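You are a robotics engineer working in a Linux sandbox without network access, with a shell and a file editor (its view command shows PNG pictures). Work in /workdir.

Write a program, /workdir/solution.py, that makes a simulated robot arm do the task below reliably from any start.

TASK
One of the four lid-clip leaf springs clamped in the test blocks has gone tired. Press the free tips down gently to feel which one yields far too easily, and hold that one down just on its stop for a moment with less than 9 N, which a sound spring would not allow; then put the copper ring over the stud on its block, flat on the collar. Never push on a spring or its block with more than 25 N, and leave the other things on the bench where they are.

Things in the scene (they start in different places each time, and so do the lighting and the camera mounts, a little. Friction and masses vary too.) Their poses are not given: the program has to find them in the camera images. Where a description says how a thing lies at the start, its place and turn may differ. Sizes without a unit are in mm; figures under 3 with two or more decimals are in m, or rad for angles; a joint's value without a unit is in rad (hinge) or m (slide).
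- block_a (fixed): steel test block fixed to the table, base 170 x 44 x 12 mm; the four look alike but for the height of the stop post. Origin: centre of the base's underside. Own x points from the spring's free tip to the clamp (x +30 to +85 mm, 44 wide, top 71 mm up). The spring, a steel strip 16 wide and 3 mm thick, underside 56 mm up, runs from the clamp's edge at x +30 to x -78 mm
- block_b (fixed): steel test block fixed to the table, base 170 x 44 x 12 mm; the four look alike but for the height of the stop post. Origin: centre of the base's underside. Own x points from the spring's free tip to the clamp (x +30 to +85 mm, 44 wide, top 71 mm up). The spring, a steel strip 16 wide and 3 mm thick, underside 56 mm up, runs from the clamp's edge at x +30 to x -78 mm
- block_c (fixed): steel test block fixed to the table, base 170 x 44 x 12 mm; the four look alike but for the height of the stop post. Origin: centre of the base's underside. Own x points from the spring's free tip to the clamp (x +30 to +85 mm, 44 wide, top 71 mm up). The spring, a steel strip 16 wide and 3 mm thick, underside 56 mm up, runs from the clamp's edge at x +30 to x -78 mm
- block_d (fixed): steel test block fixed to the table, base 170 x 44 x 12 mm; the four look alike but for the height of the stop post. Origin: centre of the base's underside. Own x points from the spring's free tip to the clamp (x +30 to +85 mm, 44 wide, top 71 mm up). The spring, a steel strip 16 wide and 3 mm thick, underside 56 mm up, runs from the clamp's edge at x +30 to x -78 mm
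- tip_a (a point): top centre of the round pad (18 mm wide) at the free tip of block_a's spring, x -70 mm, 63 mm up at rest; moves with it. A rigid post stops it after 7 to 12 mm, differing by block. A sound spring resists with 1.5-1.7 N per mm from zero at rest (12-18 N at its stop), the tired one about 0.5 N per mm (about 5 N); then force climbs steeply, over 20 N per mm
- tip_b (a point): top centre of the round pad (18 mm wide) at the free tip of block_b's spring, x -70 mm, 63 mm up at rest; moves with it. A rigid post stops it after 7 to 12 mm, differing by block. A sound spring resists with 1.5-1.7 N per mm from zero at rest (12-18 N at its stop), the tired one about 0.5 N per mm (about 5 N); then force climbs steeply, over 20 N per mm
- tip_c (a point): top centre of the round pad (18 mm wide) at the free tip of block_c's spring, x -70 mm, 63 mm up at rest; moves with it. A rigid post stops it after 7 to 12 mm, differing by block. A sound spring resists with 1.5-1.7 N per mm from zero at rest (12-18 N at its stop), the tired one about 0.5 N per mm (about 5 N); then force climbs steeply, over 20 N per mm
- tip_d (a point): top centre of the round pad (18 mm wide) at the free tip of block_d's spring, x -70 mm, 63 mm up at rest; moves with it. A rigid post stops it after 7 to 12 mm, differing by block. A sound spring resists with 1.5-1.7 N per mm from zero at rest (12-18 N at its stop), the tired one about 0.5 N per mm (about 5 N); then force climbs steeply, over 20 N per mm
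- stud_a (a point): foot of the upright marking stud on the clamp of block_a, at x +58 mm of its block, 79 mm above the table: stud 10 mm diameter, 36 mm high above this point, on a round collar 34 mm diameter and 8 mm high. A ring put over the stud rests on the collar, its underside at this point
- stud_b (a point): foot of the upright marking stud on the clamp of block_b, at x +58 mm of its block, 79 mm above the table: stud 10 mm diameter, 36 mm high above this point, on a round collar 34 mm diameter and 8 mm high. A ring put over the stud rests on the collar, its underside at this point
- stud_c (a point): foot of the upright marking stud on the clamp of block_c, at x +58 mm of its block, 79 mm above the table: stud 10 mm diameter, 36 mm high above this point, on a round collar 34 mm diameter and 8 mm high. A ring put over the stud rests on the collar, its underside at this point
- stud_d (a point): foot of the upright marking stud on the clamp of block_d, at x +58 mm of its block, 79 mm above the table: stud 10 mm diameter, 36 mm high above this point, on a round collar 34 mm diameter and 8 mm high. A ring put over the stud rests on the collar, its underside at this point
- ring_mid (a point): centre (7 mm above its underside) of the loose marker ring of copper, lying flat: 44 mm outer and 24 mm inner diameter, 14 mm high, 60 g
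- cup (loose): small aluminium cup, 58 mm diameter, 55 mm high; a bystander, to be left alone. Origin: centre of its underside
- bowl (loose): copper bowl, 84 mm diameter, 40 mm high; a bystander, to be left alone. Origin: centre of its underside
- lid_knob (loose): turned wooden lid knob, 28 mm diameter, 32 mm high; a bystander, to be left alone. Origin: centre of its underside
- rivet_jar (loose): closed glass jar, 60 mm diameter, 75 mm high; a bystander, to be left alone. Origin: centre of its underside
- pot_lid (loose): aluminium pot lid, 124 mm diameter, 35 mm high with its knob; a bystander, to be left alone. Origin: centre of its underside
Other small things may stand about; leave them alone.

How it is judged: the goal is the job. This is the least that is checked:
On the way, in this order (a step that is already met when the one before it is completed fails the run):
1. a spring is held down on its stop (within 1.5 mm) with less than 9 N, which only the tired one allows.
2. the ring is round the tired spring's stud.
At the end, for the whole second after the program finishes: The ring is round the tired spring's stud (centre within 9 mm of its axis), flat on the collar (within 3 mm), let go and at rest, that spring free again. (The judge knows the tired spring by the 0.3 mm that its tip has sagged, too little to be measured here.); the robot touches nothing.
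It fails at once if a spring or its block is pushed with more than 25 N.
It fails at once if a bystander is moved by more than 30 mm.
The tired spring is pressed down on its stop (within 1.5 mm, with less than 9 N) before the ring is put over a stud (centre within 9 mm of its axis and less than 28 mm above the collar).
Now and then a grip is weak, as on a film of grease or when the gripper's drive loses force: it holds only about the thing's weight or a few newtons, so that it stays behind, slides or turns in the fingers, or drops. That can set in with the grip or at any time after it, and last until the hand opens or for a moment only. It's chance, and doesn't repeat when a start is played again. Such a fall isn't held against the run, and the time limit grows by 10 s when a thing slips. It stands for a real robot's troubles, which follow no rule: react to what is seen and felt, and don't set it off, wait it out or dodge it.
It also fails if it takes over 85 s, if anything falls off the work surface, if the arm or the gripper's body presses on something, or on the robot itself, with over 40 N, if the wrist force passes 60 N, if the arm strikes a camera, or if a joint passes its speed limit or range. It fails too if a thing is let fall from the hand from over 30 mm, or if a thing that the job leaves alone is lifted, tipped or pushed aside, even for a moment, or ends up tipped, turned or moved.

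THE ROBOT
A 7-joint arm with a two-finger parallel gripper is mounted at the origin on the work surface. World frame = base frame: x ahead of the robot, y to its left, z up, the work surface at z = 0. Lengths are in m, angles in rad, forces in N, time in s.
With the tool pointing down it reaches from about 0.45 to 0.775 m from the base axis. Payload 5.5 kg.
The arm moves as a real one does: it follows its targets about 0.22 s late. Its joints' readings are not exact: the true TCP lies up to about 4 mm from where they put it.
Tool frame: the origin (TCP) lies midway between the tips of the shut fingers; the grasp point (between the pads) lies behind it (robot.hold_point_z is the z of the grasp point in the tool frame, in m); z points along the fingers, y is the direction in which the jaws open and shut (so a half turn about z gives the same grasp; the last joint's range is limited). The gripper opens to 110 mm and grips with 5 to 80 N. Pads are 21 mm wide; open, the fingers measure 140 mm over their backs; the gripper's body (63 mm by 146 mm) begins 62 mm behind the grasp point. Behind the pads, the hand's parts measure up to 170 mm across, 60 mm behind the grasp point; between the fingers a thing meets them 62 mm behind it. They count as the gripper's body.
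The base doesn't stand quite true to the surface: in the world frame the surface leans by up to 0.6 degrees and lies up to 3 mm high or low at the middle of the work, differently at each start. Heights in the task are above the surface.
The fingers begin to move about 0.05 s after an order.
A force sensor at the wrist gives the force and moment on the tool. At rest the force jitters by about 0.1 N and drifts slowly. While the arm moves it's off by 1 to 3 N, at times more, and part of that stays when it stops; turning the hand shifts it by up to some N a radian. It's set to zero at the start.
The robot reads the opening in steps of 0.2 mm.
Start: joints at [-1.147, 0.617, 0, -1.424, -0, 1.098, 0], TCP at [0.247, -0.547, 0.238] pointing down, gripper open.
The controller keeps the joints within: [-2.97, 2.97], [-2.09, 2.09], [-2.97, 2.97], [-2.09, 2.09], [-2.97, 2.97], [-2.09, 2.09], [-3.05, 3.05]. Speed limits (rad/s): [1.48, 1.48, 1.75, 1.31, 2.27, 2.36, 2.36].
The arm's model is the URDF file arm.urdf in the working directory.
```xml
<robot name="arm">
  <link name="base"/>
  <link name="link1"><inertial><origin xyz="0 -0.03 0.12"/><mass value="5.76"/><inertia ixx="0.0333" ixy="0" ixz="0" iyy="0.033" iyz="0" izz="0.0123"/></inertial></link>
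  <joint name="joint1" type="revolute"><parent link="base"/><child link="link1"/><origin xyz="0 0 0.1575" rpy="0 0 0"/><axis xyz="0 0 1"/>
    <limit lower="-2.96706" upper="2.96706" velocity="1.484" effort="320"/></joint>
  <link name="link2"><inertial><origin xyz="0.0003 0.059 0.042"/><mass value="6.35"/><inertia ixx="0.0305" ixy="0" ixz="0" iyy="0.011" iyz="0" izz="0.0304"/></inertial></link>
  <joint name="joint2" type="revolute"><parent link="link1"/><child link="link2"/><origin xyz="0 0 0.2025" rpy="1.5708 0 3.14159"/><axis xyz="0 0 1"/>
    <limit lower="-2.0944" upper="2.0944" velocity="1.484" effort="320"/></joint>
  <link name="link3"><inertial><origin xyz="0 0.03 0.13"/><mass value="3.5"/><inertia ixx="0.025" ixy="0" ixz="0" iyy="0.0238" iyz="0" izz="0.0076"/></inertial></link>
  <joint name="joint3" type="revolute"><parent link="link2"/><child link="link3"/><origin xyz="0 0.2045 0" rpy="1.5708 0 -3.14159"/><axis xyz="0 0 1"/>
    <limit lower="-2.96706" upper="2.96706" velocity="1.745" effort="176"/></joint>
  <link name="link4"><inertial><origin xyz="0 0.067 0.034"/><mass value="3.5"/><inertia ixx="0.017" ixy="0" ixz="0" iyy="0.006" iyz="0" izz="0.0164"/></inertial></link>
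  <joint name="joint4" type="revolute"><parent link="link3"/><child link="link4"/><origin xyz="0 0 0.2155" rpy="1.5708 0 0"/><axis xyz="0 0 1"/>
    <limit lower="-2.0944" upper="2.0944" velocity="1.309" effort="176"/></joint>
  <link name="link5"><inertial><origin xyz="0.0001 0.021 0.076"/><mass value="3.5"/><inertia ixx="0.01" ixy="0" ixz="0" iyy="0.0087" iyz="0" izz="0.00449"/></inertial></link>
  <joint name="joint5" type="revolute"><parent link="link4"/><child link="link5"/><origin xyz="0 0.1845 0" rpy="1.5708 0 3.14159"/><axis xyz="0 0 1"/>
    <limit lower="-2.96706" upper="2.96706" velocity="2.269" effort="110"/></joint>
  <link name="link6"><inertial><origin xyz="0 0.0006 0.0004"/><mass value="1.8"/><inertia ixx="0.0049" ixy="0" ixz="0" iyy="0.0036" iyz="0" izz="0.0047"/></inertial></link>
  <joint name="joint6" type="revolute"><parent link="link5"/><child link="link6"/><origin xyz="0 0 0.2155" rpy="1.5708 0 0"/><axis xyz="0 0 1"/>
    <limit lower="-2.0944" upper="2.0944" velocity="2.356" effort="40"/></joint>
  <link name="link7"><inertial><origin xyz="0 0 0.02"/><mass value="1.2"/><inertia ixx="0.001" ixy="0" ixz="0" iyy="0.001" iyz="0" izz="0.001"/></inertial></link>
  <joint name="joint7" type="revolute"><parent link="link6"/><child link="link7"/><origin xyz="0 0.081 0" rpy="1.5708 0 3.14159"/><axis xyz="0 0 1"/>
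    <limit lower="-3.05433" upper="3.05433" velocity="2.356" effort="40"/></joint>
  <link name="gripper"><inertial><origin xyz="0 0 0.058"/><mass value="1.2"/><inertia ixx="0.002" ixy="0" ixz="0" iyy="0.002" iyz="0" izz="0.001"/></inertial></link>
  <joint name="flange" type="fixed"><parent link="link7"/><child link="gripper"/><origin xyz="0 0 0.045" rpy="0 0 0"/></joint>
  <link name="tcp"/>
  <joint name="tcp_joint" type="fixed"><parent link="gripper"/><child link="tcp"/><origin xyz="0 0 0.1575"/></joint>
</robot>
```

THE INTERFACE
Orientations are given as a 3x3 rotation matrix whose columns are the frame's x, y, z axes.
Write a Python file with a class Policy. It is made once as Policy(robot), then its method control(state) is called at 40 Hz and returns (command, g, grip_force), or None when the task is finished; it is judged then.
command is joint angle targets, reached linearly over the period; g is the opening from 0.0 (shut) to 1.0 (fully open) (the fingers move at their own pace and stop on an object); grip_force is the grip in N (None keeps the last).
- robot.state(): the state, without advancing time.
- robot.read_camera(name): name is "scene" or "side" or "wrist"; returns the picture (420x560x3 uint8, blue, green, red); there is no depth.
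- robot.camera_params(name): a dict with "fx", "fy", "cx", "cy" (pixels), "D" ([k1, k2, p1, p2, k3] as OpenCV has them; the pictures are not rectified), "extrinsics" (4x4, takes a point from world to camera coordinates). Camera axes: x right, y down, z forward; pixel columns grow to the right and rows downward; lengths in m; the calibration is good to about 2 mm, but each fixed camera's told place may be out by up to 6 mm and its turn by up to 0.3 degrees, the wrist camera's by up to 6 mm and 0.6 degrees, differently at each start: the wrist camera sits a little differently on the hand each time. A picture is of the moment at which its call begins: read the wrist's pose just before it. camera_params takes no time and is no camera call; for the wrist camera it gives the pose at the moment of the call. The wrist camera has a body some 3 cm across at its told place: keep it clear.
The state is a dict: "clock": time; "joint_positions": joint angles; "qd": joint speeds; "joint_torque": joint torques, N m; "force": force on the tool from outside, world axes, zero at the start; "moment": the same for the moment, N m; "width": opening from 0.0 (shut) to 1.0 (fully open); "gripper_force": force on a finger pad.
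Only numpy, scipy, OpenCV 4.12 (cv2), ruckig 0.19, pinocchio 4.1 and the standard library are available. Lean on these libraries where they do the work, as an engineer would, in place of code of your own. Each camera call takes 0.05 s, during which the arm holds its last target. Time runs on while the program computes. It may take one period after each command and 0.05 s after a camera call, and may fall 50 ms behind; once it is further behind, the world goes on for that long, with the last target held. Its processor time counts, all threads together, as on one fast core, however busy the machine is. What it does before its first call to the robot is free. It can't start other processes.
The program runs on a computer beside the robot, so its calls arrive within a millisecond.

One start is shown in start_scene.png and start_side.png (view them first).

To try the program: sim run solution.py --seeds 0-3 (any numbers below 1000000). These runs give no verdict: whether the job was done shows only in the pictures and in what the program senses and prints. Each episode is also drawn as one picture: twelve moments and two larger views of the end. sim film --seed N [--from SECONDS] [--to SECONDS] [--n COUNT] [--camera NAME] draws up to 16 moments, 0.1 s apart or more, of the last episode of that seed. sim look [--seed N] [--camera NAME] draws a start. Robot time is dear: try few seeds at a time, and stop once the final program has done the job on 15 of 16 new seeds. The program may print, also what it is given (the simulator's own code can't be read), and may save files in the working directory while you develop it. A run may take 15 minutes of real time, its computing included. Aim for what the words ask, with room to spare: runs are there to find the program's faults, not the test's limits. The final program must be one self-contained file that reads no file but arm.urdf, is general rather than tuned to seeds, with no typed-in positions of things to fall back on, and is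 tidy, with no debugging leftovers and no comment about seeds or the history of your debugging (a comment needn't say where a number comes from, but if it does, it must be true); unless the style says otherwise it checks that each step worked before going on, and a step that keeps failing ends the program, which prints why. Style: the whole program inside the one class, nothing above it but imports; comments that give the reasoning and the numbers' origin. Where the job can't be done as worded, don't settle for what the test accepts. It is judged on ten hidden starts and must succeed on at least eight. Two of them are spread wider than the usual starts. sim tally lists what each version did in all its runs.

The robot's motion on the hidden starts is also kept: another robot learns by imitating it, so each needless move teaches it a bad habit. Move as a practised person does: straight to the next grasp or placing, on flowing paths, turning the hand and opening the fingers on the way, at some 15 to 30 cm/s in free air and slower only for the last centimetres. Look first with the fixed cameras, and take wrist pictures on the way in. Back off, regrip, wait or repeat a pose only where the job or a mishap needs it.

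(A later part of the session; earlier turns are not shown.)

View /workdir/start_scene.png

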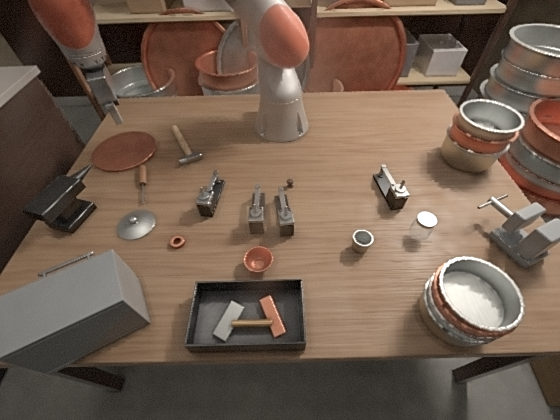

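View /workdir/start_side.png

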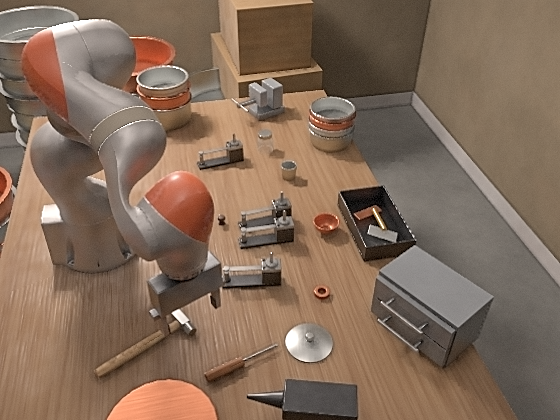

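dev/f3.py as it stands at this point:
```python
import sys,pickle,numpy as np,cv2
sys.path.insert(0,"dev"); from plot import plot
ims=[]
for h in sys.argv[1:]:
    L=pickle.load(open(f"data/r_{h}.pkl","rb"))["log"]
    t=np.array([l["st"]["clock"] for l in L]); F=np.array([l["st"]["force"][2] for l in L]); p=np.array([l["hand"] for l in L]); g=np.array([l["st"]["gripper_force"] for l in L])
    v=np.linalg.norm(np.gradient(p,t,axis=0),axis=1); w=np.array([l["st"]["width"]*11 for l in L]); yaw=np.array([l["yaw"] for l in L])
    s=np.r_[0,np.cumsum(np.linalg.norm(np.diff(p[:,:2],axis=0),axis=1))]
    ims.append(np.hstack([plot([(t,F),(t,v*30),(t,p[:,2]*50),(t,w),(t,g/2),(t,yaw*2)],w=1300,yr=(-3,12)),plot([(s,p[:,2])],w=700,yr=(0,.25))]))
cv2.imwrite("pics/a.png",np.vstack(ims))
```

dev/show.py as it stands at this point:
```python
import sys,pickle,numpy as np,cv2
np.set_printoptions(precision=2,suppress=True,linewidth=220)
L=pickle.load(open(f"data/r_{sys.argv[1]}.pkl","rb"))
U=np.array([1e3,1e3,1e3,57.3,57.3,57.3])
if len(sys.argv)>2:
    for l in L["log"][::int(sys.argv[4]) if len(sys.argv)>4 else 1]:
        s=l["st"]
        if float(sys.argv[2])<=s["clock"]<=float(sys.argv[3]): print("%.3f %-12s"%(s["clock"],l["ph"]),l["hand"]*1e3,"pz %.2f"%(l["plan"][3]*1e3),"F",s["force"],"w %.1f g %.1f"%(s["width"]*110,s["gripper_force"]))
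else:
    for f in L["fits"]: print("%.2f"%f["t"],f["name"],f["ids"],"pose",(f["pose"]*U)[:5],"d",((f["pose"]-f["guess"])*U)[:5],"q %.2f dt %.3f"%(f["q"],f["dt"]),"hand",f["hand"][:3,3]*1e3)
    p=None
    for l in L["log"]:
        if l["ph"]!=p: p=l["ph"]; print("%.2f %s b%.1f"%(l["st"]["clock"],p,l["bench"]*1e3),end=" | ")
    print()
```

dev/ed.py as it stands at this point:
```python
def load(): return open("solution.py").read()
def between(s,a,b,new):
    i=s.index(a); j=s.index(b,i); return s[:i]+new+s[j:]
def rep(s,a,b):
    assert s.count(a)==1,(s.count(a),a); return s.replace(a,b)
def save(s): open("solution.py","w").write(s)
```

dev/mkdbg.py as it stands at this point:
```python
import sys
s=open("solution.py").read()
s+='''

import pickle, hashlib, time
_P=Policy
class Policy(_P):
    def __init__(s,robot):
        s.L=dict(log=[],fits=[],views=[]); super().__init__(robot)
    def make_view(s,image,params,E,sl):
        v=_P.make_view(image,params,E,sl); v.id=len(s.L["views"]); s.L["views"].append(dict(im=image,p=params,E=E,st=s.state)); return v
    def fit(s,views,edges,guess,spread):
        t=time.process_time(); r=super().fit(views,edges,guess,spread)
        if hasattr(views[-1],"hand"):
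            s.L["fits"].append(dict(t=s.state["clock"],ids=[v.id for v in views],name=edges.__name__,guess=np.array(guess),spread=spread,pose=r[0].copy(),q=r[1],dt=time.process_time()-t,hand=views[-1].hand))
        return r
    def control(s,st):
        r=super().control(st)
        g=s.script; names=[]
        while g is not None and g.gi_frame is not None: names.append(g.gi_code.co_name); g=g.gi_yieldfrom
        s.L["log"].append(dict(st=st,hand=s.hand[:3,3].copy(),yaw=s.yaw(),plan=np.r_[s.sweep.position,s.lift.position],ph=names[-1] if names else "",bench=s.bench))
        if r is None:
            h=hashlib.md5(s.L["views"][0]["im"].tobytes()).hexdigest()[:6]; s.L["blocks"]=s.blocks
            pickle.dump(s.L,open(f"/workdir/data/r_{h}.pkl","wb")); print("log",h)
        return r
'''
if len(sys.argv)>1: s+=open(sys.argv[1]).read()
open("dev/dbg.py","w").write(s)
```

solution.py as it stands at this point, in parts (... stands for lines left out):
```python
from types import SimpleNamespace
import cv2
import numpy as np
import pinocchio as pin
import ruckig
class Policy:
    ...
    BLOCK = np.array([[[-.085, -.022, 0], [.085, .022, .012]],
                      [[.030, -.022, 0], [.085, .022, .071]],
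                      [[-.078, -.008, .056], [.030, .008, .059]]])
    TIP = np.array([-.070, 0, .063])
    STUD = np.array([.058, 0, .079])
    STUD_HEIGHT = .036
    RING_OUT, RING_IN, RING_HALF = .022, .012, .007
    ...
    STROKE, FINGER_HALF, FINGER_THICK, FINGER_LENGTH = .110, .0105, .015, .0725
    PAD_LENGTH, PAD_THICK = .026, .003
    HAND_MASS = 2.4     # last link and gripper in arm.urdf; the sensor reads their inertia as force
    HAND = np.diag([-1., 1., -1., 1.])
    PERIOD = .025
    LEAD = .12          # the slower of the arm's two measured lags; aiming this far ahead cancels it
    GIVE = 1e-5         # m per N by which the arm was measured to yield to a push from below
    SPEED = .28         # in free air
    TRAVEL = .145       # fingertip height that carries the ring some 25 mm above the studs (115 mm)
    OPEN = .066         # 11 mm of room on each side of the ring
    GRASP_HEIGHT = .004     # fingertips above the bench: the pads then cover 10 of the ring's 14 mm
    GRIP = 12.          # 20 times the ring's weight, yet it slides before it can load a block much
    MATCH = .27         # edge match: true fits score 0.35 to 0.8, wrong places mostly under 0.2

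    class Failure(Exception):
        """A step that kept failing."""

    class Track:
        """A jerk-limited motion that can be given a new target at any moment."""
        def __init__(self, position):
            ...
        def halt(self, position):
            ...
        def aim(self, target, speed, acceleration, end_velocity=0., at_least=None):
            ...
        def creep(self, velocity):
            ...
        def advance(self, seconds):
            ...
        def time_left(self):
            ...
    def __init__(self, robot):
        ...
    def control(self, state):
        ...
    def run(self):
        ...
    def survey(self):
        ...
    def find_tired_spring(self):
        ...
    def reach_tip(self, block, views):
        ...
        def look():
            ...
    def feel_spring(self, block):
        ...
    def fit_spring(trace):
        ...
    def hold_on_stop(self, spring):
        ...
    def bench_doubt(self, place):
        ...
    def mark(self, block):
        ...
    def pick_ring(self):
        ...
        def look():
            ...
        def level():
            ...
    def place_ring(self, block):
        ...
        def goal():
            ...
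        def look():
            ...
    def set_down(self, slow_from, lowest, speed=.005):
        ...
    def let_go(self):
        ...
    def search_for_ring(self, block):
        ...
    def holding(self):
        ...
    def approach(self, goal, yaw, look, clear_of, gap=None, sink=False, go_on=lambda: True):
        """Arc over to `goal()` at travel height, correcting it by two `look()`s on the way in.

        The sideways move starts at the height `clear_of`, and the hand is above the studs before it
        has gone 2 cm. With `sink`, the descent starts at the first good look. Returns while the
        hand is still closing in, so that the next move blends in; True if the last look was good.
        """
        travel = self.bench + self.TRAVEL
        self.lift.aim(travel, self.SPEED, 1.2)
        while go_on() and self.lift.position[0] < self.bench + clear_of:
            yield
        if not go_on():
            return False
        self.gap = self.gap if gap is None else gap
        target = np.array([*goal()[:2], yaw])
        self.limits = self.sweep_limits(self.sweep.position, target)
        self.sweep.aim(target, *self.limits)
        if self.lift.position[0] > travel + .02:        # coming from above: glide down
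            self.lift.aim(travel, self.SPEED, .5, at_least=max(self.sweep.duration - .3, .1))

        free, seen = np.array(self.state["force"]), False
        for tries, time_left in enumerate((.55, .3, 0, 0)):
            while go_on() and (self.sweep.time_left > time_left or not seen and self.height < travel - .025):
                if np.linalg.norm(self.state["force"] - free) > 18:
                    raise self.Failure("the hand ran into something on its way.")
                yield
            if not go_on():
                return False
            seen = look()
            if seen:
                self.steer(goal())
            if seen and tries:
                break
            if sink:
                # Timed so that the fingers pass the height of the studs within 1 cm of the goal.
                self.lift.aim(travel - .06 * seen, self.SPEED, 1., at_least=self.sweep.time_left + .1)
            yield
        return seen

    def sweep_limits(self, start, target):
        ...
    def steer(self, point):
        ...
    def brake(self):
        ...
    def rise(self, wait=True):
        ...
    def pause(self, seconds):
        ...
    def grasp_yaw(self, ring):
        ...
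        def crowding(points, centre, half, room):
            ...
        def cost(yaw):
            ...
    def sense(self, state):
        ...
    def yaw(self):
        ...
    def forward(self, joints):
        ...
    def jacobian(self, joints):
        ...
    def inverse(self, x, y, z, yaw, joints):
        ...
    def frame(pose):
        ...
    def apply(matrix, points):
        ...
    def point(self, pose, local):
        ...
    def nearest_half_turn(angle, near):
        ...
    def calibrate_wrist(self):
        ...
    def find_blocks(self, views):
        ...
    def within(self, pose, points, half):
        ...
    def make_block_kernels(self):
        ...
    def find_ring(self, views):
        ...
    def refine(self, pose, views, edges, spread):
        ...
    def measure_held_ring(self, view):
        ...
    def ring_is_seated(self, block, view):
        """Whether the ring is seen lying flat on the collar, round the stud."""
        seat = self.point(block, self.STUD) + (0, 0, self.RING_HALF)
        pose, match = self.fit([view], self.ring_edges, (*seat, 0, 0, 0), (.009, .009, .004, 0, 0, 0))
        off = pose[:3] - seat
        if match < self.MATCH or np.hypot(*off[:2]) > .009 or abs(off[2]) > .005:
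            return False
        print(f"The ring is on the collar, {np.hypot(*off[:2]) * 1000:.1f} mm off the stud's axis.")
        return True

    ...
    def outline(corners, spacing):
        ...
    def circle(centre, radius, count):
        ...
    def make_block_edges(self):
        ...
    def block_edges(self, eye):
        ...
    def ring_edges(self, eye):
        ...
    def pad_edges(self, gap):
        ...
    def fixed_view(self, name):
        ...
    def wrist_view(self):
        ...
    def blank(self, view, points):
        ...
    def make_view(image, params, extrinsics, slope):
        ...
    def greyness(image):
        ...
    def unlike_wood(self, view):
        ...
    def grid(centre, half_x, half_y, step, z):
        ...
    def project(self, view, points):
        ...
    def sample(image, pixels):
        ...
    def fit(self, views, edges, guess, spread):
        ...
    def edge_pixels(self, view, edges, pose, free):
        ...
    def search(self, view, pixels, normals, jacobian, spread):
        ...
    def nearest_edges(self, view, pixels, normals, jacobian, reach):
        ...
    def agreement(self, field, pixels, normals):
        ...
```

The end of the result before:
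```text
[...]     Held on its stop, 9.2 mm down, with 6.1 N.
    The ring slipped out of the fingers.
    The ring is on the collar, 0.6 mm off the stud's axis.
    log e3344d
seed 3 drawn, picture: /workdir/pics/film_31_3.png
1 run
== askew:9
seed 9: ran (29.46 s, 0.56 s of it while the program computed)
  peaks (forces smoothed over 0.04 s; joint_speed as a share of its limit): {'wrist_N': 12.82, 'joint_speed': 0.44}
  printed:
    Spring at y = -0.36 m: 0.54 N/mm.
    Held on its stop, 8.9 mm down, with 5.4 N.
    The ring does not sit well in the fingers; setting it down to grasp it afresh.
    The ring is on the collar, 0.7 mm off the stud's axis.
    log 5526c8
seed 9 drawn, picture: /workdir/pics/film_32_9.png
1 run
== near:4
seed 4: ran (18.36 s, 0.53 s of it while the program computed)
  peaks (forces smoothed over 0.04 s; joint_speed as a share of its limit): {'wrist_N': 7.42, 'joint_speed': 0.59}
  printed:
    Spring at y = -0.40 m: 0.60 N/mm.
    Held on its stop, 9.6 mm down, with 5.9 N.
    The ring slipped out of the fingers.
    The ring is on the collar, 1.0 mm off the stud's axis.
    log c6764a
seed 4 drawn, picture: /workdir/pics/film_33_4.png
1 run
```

```bash
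cd /workdir; python3 dev/f3.py 4be84b e3344d 5526c8 c6764a; python3 dev/show.py c6764a | cut -c1-900 | awk '!/q 0\.[01]/'; python3 dev/show.py e3344d | cut -c1-900| awk '!/q 0\.[01]/'
```

View /workdir/pics/a.png

View /workdir/pics/film_33_4.png

```text
1.03 block_edges [3] pose [ 389.15 -395.61    3.44   -0.94    0.  ] d [ 2.34 -4.4   3.44  0.07  0.  ] q 0.69 dt 0.016 hand [ 267.78 -502.98  211.35]
1.28 block_edges [3, 4] pose [ 389.48 -396.37    5.06   -0.87    0.  ] d [ 0.34 -0.75  1.62  0.07  0.  ] q 0.59 dt 0.020 hand [ 294.83 -446.85  162.45]
6.28 block_edges [3, 4] pose [ 389.54 -396.35    5.01   -0.87    0.  ] d [0.06 0.01 0.   0.01 0.  ] q 0.59 dt 0.017 hand [ 294.83 -446.85  162.45]
7.63 ring_edges [5] pose [ 616.8  -230.15   12.04    0.      0.  ] d [ 0.91 -2.01  0.02  0.    0.  ] q 0.67 dt 0.008 hand [ 514.49 -287.12  150.11]
7.88 ring_edges [5, 6] pose [ 617.29 -229.52    9.49    0.      0.  ] d [ 0.49  0.63 -2.55  0.    0.  ] q 0.74 dt 0.012 hand [ 570.17 -256.21  144.48]
8.13 ring_edges [5, 6, 7] pose [ 617.46 -229.3     8.22    0.      0.  ] d [ 0.17  0.22 -1.27  0.    0.  ] q 0.68 dt 0.016 hand [ 612.22 -233.8    98.57]
10.16 ring_edges [8] pose [ 534.57 -313.8   153.9   -25.33    0.77] d [ 0.51 -0.34  0.83  0.    0.77] q 0.60 dt 0.016 hand [ 534.06 -313.46  150.1 ]
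10.16 block_edges [8] pose [ 392.24 -396.86    5.01   -0.74    0.  ] d [ 2.69 -0.51  0.    0.12  0.  ] q 0.49 dt 0.012 hand [ 534.06 -313.46  150.1 ]
10.41 ring_edges [9] pose [ 490.08 -358.49  152.24  -25.34    2.87] d [ 0.4  -0.21 -1.6   0.    2.87] q 0.66 dt 0.016 hand [ 489.17 -357.94  150.04]
10.41 block_edges [8, 9] pose [ 391.15 -396.99    5.01   -0.89    0.  ] d [-1.09 -0.12  0.   -0.15  0.  ] q 0.61 dt 0.016 hand [ 489.17 -357.94  150.04]
10.86 ring_edges [10] pose [ 447.14 -401.69   91.21    0.      0.  ] d [-2.01 -3.81  0.2   0.    0.  ] q 0.24 dt 0.004 hand [ 448.11 -397.61  148.48]
11.23 ring_edges [13] pose [ 447.25 -401.47   91.15    0.      0.  ] d [-1.9  -3.59  0.14  0.    0.  ] q 0.24 dt 0.012 hand [ 446.46 -399.1   149.97]
11.23 ring_edges [13] pose [ 542.6  -253.79    7.      0.      0.  ] d [ 6.6  -1.79  0.    0.    0.  ] q 0.72 dt 0.008 hand [ 446.46 -399.1   149.97]
11.91 ring_edges [14] pose [ 542.92 -256.09   11.65    0.      0.  ] d [ 2.16 -5.72 -0.37  0.    0.  ] q 0.71 dt 0.008 hand [ 476.97 -352.58  150.05]
12.16 ring_edges [14, 15] pose [ 543.09 -255.36    9.7     0.      0.  ] d [ 0.17  0.73 -1.95  0.    0.  ] q 0.77 dt 0.016 hand [ 511.68 -300.57  144.26]
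12.41 ring_edges [14, 15, 16] pose [ 543.31 -255.3     9.31    0.      0.  ] d [ 0.22  0.07 -0.39  0.    0.  ] q 0.57 dt 0.016 hand [ 539.81 -262.92   99.41]
14.13 ring_edges [17] pose [ 517.98 -296.5   150.95   25.19    3.2 ] d [ 0.53  0.26 -0.4   0.    3.2 ] q 0.65 dt 0.012 hand [ 517.46 -296.76  148.37]
14.38 ring_edges [18] pose [ 482.75 -349.    152.99   25.15   -0.12] d [-0.04  0.02  0.36  0.   -0.12] q 0.46 dt 0.016 hand [ 482.27 -349.28  150.06]
16.91 ring_edges [19] pose [ 449.39 -396.92   90.58    0.      0.  ] d [ 0.25  0.96 -0.44  0.    0.  ] q 0.49 dt 0.008 hand [ 449.06 -398.51  133.01]
0.00 approach b0.0 | 1.28 feel_spring b0.0 | 2.68 hold_on_stop b5.0 | 6.28 approach b5.0 | 7.88 pick_ring b5.0 | 8.81 pause b5.0 | 8.96 pick_ring b5.0 | 8.98 approach b5.0 | 10.41 place_ring b5.0 | 10.51 set_down b5.0 | 10.66 let_go b5.0 | 10.86 rise b5.0 | 10.93 pause b5.0 | 11.23 approach b5.0 | 12.16 pick_ring b5.0 | 13.06 pause b5.0 | 13.21 pick_ring b5.0 | 13.23 approach b5.0 | 14.38 place_ring b5.0 | 14.48 set_down b5.0 | 16.31 let_go b5.0 | 16.43 rise b5.0 | 17.06  b5.0 | 
1.77 block_edges [3] pose [ 513.21 -248.14   -2.32    0.99    0.  ] d [-3.71  1.71 -2.32  0.12  0.  ] q 0.74 dt 0.020 hand [ 381.05 -351.06  160.72]
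2.02 block_edges [3, 4] pose [ 513.47 -247.35   -4.6     0.79    0.  ] d [ 0.26  0.79 -2.28 -0.2   0.  ] q 0.71 dt 0.024 hand [ 415.69 -297.97  138.21]
7.52 block_edges [3, 4] pose [ 513.54 -247.36   -4.26    0.88    0.  ] d [ 0.07 -0.    0.    0.09  0.  ] q 0.70 dt 0.008 hand [ 415.69 -297.97  138.21]
9.49 ring_edges [5] pose [624.46 246.32   5.85   0.     0.  ] d [4.4  6.48 3.11 0.   0.  ] q 0.71 dt 0.008 hand [580.33 125.42 140.83]
9.74 ring_edges [5, 6] pose [624.55 246.58   5.56   0.     0.  ] d [ 0.09  0.26 -0.29  0.    0.  ] q 0.70 dt 0.012 hand [603.74 187.48 135.26]
9.99 ring_edges [5, 6, 7] pose [624.5  246.85   4.9    0.     0.  ] d [-0.05  0.27 -0.66  0.    0.  ] q 0.62 dt 0.016 hand [623.2  238.82  90.68]
12.59 ring_edges [11] pose [628.95 168.28   7.     0.     0.  ] d [-0.05 -5.72  0.    0.    0.  ] q 0.67 dt 0.008 hand [604.5   60.39 140.75]
12.94 ring_edges [12] pose [628.67 168.85   5.63   0.     0.  ] d [0.47 4.33 2.89 0.   0.  ] q 0.69 dt 0.008 hand [605.84  65.83 140.76]
13.19 ring_edges [12, 13] pose [628.8  168.81   6.04   0.     0.  ] d [ 0.14 -0.04  0.41  0.    0.  ] q 0.66 dt 0.012 hand [616.2  109.22 135.11]
13.44 ring_edges [12, 13, 14] pose [628.64 169.23   4.81   0.     0.  ] d [-0.16  0.43 -1.23  0.    0.  ] q 0.61 dt 0.016 hand [627.84 160.02  91.51]
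16.07 ring_edges [15] pose [ 589.6  -128.36  142.07   -0.32    1.81] d [ 0.69  0.02 -1.63  0.    1.81] q 0.58 dt 0.012 hand [ 588.91 -128.38  140.73]
16.07 block_edges [15] pose [ 514.82 -248.55   -4.26    0.83    0.  ] d [ 1.27 -1.2   0.   -0.05  0.  ] q 0.45 dt 0.008 hand [ 588.91 -128.38  140.73]
16.32 ring_edges [16] pose [ 580.88 -191.57  141.33   -0.33    1.33] d [-0.43 -0.07 -0.74  0.    1.33] q 0.60 dt 0.012 hand [ 580.62 -191.52  140.73]
16.32 block_edges [15, 16] pose [ 514.35 -248.06   -4.26    0.66    0.  ] d [-0.47  0.49  0.   -0.16  0.  ] q 0.53 dt 0.012 hand [ 580.62 -191.52  140.73]
18.37 ring_edges [17] pose [ 571.97 -246.89   81.9     0.      0.  ] d [-0.38  0.5   0.16  0.    0.  ] q 0.56 dt 0.008 hand [ 572.47 -247.51  122.45]
0.00 approach b0.0 | 2.02 feel_spring b0.0 | 3.44 hold_on_stop b-4.3 | 7.52 approach b-4.3 | 9.74 pick_ring b-4.3 | 10.64 pause b-4.3 | 10.79 pick_ring b-4.3 | 10.82 approach b-4.3 | 11.92 let_go b-4.3 | 12.12 rise b-4.3 | 12.29 pause b-4.3 | 12.59 approach b-4.3 | 13.19 pick_ring b-4.3 | 14.09 pause b-4.3 | 14.24 pick_ring b-4.3 | 14.27 approach b-4.3 | 16.32 place_ring b-4.3 | 16.42 set_down b-4.3 | 17.79 let_go b-4.3 | 17.92 rise b-4.3 | 18.52  b-4.3 |
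```

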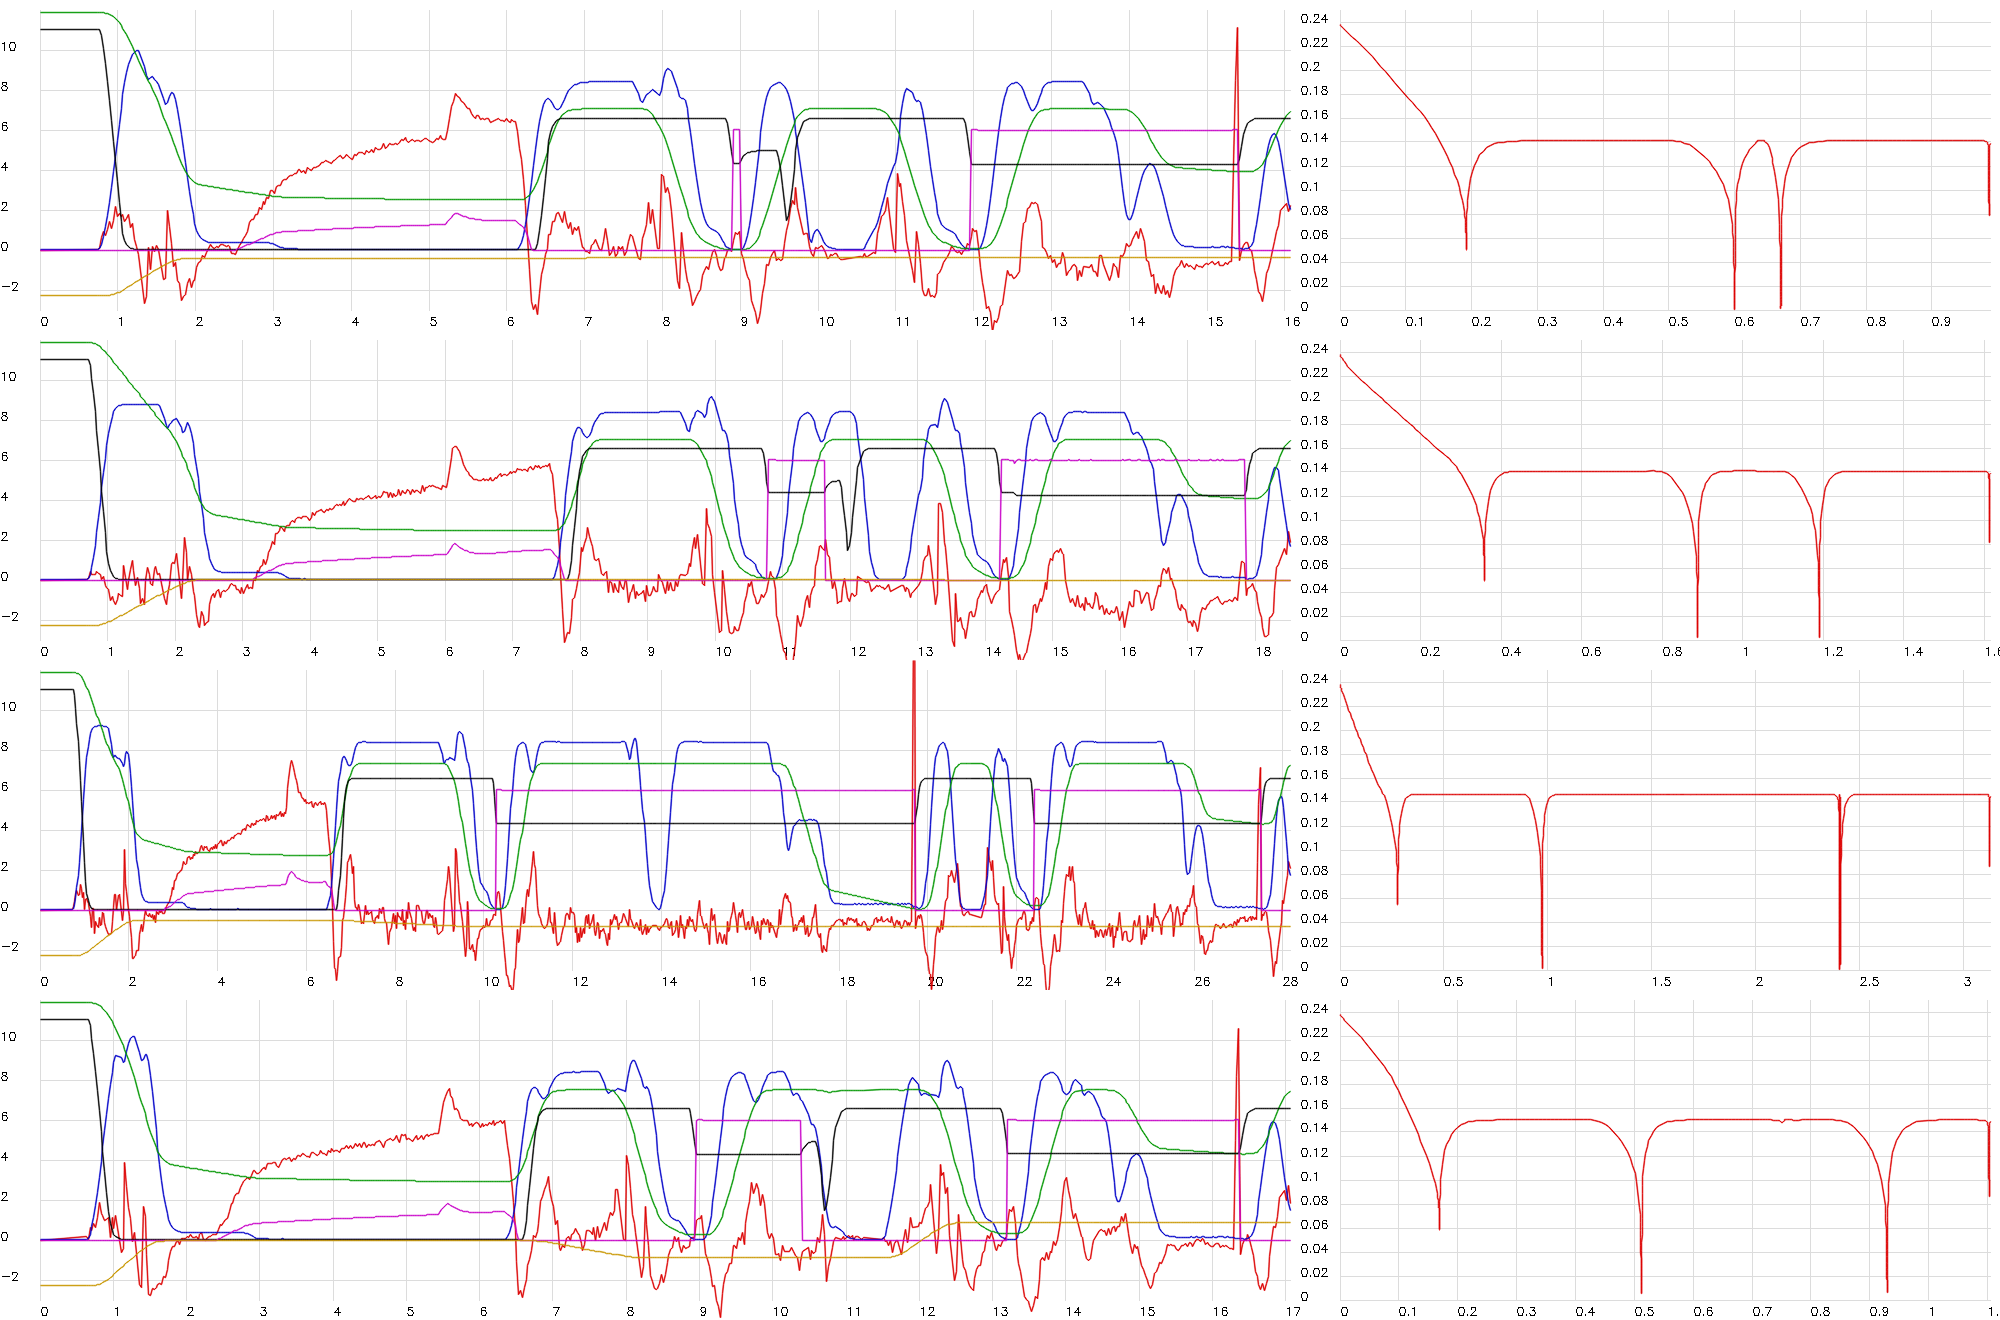

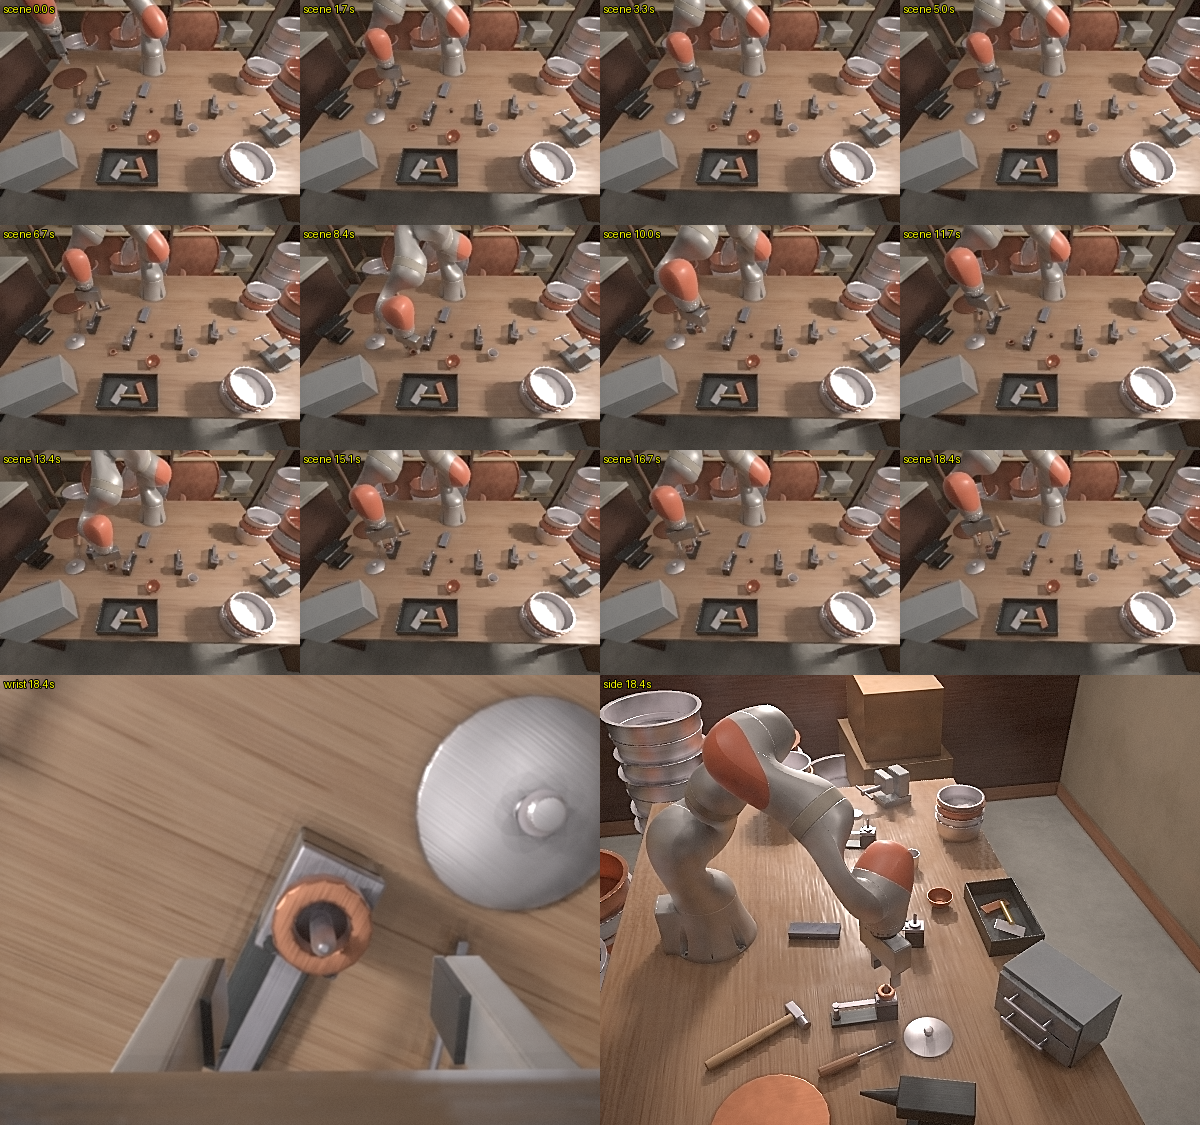

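```bash
cd /workdir; cat > dev/e6.py <<'E'
from ed import *
s=load()
s=rep(s,'''                # Timed so that the fingers pass the height of the studs within 1 cm of the goal.
                self.lift.aim(travel - .06 * seen, self.SPEED, 1., at_least=self.sweep.time_left + .1)''',
'''                # Only down to the studs' height, and no sooner than the hand gets to the goal.
                self.lift.aim(travel - .03 if seen else travel, self.SPEED, 1., at_least=self.sweep.time_left + .05)''')
s=rep(s,'''        if match < self.MATCH or np.hypot(*off[:2]) > .009 or abs(off[2]) > .005:
''','''        # The bare collar is round too, but grey; copper's red is some 1.5 times its green.
        face = self.circle(pose[:3] + (0, 0, self.RING_HALF), (self.RING_IN + self.RING_OUT) / 2, 24)[:, :3]
        _, green, red = np.median(self.sample(view.image, self.project(view, face[None]))[0], 0)
        if match < self.MATCH or red < 1.2 * green or np.hypot(*off[:2]) > .009 or abs(off[2]) > .005:
''')
s=rep(s,"MATCH = .27         # edge match: true fits score 0.35 to 0.8, wrong places mostly under 0.2","MATCH = .3          # edge match in wrist pictures: true fits score about 0.4 to 0.8, others up to 0.25")
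save(s)
E
python3 dev/e6.py; cat > dev/sum.py <<'E'
import sys,pickle,numpy as np,glob,os
sys.path.insert(0,"."); from solution import Policy
np.set_printoptions(precision=2,suppress=True,linewidth=220); P=Policy.__new__(Policy)
for h in sys.argv[1:]:
    L=pickle.load(open(f"data/r_{h}.pkl","rb")); log=L["log"]; F=L["fits"]
    q=lambda c:min([f["q"] for f in F if c(f) and f["q"]>0] or [9])
    f=F[-1]; d=L["views"][f["ids"][-1]]; v=P.make_view(d["im"],d["p"],d["E"],.045)
    _,g,r=np.median(P.sample(v.image,P.project(v,P.circle(f["pose"][:3]+(0,0,.007),.017,24)[None,:,:3]))[0],0)
    ze=[]
    for i in range(1,len(log)):
        if log[i-1]["ph"]=="feel_spring" and log[i]["ph"]!="feel_spring":
            t=log[i]["st"]["clock"]; ze.append(([x for x in F if x["t"]<t-.5 and x["name"]=="block_edges" and x["q"]>.3][-1]["pose"][2]-log[i]["bench"])*1e3)
    ph=np.array([l["ph"] for l in log]); G=np.array([l["st"]["gripper_force"] for l in log]); t=np.array([l["st"]["clock"] for l in log]); z=np.array([l["hand"][2] for l in log])
    sd=np.flatnonzero(ph=="set_down"); creep=(z[sd]<z[sd[-1]]+.01)&(abs(np.gradient(z,t)[sd])<.008)
    held=[P.apply(np.linalg.inv(x["hand"]),x["pose"][:3])*1e3 for x in F if x["spread"][4]]
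    print(h,"qblock %.2f qring %.2f qseat %.2f r/g %.2f"%(q(lambda f:f["name"]=="block_edges"),q(lambda x:x["name"]=="ring_edges" and x is not f),f["q"],r/g),"zerr",np.array(ze),"stop peak %.1f"%(2*G[ph=="hold_on_stop"].max()),"creep %.2fs"%(creep.sum()/40),"held",held[-1],"gripmin %.1f"%G[sd].min(),"gap %.3f"%np.diff(t)[1:].max(), "rmin %.3f"%min(np.hypot(*l["hand"][:2]) for l in log))
E
python3 dev/mkdbg.py; sim run dev/dbg.py --seeds 20-27 | grep -v drawn | tee dev/out.txt; python3 dev/sum.py $(awk '/^    log/{print $2}' dev/out.txt)
```

```text
seed 20: ran (18.61 s, 0.98 s of it while the program computed)
  peaks (forces smoothed over 0.04 s; joint_speed as a share of its limit): {'wrist_N': 7.36, 'joint_speed': 0.59}
  printed:
    Spring at y = -0.31 m: 1.86 N/mm.
    Spring at y = -0.09 m: 0.43 N/mm.
    Held on its stop, 9.7 mm down, with 5.6 N.
    The ring is on the collar, 0.0 mm off the stud's axis.
    log c23310
seed 21: ran (20.22 s, 1.27 s of it while the program computed)
  peaks (forces smoothed over 0.04 s; joint_speed as a share of its limit): {'wrist_N': 7.79, 'joint_speed': 0.61}
  printed:
    Spring at y = -0.39 m: 1.81 N/mm.
    Spring at y = -0.15 m: 1.52 N/mm.
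    Spring at y = +0.22 m: 0.71 N/mm.
    Held on its stop, 9.3 mm down, with 6.3 N.
    The ring is on the collar, 0.9 mm off the stud's axis.
    log bedbda
seed 22: ran (17.37 s, 1.22 s of it while the program computed)
  peaks (forces smoothed over 0.04 s; joint_speed as a share of its limit): {'wrist_N': 8.13, 'joint_speed': 0.61}
  printed:
    Spring at y = -0.34 m: 1.77 N/mm.
    Spring at y = -0.07 m: 0.57 N/mm.
    Held on its stop, 9.2 mm down, with 5.8 N.
    The ring is on the collar, 0.5 mm off the stud's axis.
    log 1771dd
seed 23: ran (23.51 s, 0.88 s of it while the program computed)
  peaks (forces smoothed over 0.04 s; joint_speed as a share of its limit): {'wrist_N': 7.56, 'joint_speed': 0.53}
  printed:
    Spring at y = -0.38 m: 1.80 N/mm.
    Spring at y = -0.19 m: 1.73 N/mm.
    Spring at y = +0.12 m: 1.83 N/mm.
    Spring at y = +0.44 m: 0.66 N/mm.
    Held on its stop, 10.7 mm down, with 5.9 N.
    The ring is on the collar, 0.4 mm off the stud's axis.
    log 8b5972
seed 24: ran (19.36 s, 0.31 s of it while the program computed)
  peaks (forces smoothed over 0.04 s; joint_speed as a share of its limit): {'wrist_N': 7.53, 'joint_speed': 0.72}
  printed:
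    Spring at y = -0.33 m: 1.73 N/mm.
    Spring at y = -0.15 m: 1.66 N/mm.
    Spring at y = +0.05 m: 0.70 N/mm.
    Held on its stop, 9.3 mm down, with 6.3 N.
    The ring is on the collar, 0.5 mm off the stud's axis.
    log cfe248
seed 25: ran (17.14 s, 0.34 s of it while the program computed)
  peaks (forces smoothed over 0.04 s; joint_speed as a share of its limit): {'wrist_N': 7.85, 'joint_speed': 0.64}
  printed:
    Spring at y = -0.26 m: 1.69 N/mm.
    Spring at y = -0.17 m: 0.52 N/mm.
    Held on its stop, 8.6 mm down, with 6.2 N.
    The ring is on the collar, 1.3 mm off the stud's axis.
    log d63582
seed 26: ran (20.02 s, 0.44 s of it while the program computed)
  peaks (forces smoothed over 0.04 s; joint_speed as a share of its limit): {'wrist_N': 7.53, 'joint_speed': 0.45}
  printed:
    Spring at y = -0.22 m: 1.74 N/mm.
    Spring at y = -0.01 m: 1.60 N/mm.
    Spring at y = +0.15 m: 0.57 N/mm.
    Held on its stop, 9.4 mm down, with 6.0 N.
    The ring is on the collar, 0.2 mm off the stud's axis.
    log 63f6cd
seed 27: ran (13.35 s, 0.5 s of it while the program computed)
  peaks (forces smoothed over 0.04 s; joint_speed as a share of its limit): {'wrist_N': 7.55, 'joint_speed': 0.64}
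  printed:
    Spring at y = -0.24 m: 0.53 N/mm.
    Held on its stop, 8.5 mm down, with 6.1 N.
    The ring is on the collar, 0.2 mm off the stud's axis.
    log 22813f
8 run
c23310 qblock 0.52 qring 0.63 qseat 0.62 r/g 1.51 zerr [ 0.19 -1.16] stop peak 7.4 creep 0.55s held [ 0.68 -0.24  4.11] gripmin 12.0 gap 0.075 rmin 0.458
bedbda qblock 0.62 qring 0.46 qseat 0.53 r/g 1.53 zerr [-2.17 -1.9  -2.39] stop peak 7.4 creep 0.90s held [-0.87  0.05  0.94] gripmin 12.0 gap 0.075 rmin 0.488
1771dd qblock 0.62 qring 0.60 qseat 0.42 r/g 1.50 zerr [-1.24 -1.91] stop peak 7.9 creep 0.78s held [-0.93 -0.28  1.83] gripmin 12.0 gap 0.125 rmin 0.481
8b5972 qblock 0.51 qring 0.54 qseat 0.42 r/g 1.57 zerr [-0.98 -3.38 -1.87 -3.22] stop peak 7.3 creep 0.75s held [ 0.25 -0.44  2.3 ] gripmin 12.0 gap 0.075 rmin 0.490
cfe248 qblock 0.42 qring 0.63 qseat 0.50 r/g 1.53 zerr [-0.66 -0.64 -2.04] stop peak 7.5 creep 0.57s held [-0.72  0.04  1.92] gripmin 12.0 gap 0.075 rmin 0.426
d63582 qblock 0.56 qring 0.51 qseat 0.47 r/g 1.52 zerr [-0.43 -0.7 ] stop peak 7.6 creep 1.20s held [-1.37  0.26  0.31] gripmin 12.0 gap 0.075 rmin 0.475
63f6cd qblock 0.26 qring 0.47 qseat 0.48 r/g 1.51 zerr [ 0.37 -1.94 -4.45] stop peak 7.3 creep 0.90s held [-1.05 -0.01  3.05] gripmin 12.0 gap 0.075 rmin 0.457
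22813f qblock 0.52 qring 0.44 qseat 0.58 r/g 1.48 zerr [-1.61] stop peak 7.5 creep 0.47s held [-0.75 -0.05  2.26] gripmin 12.0 gap 0.075 rmin 0.450
```

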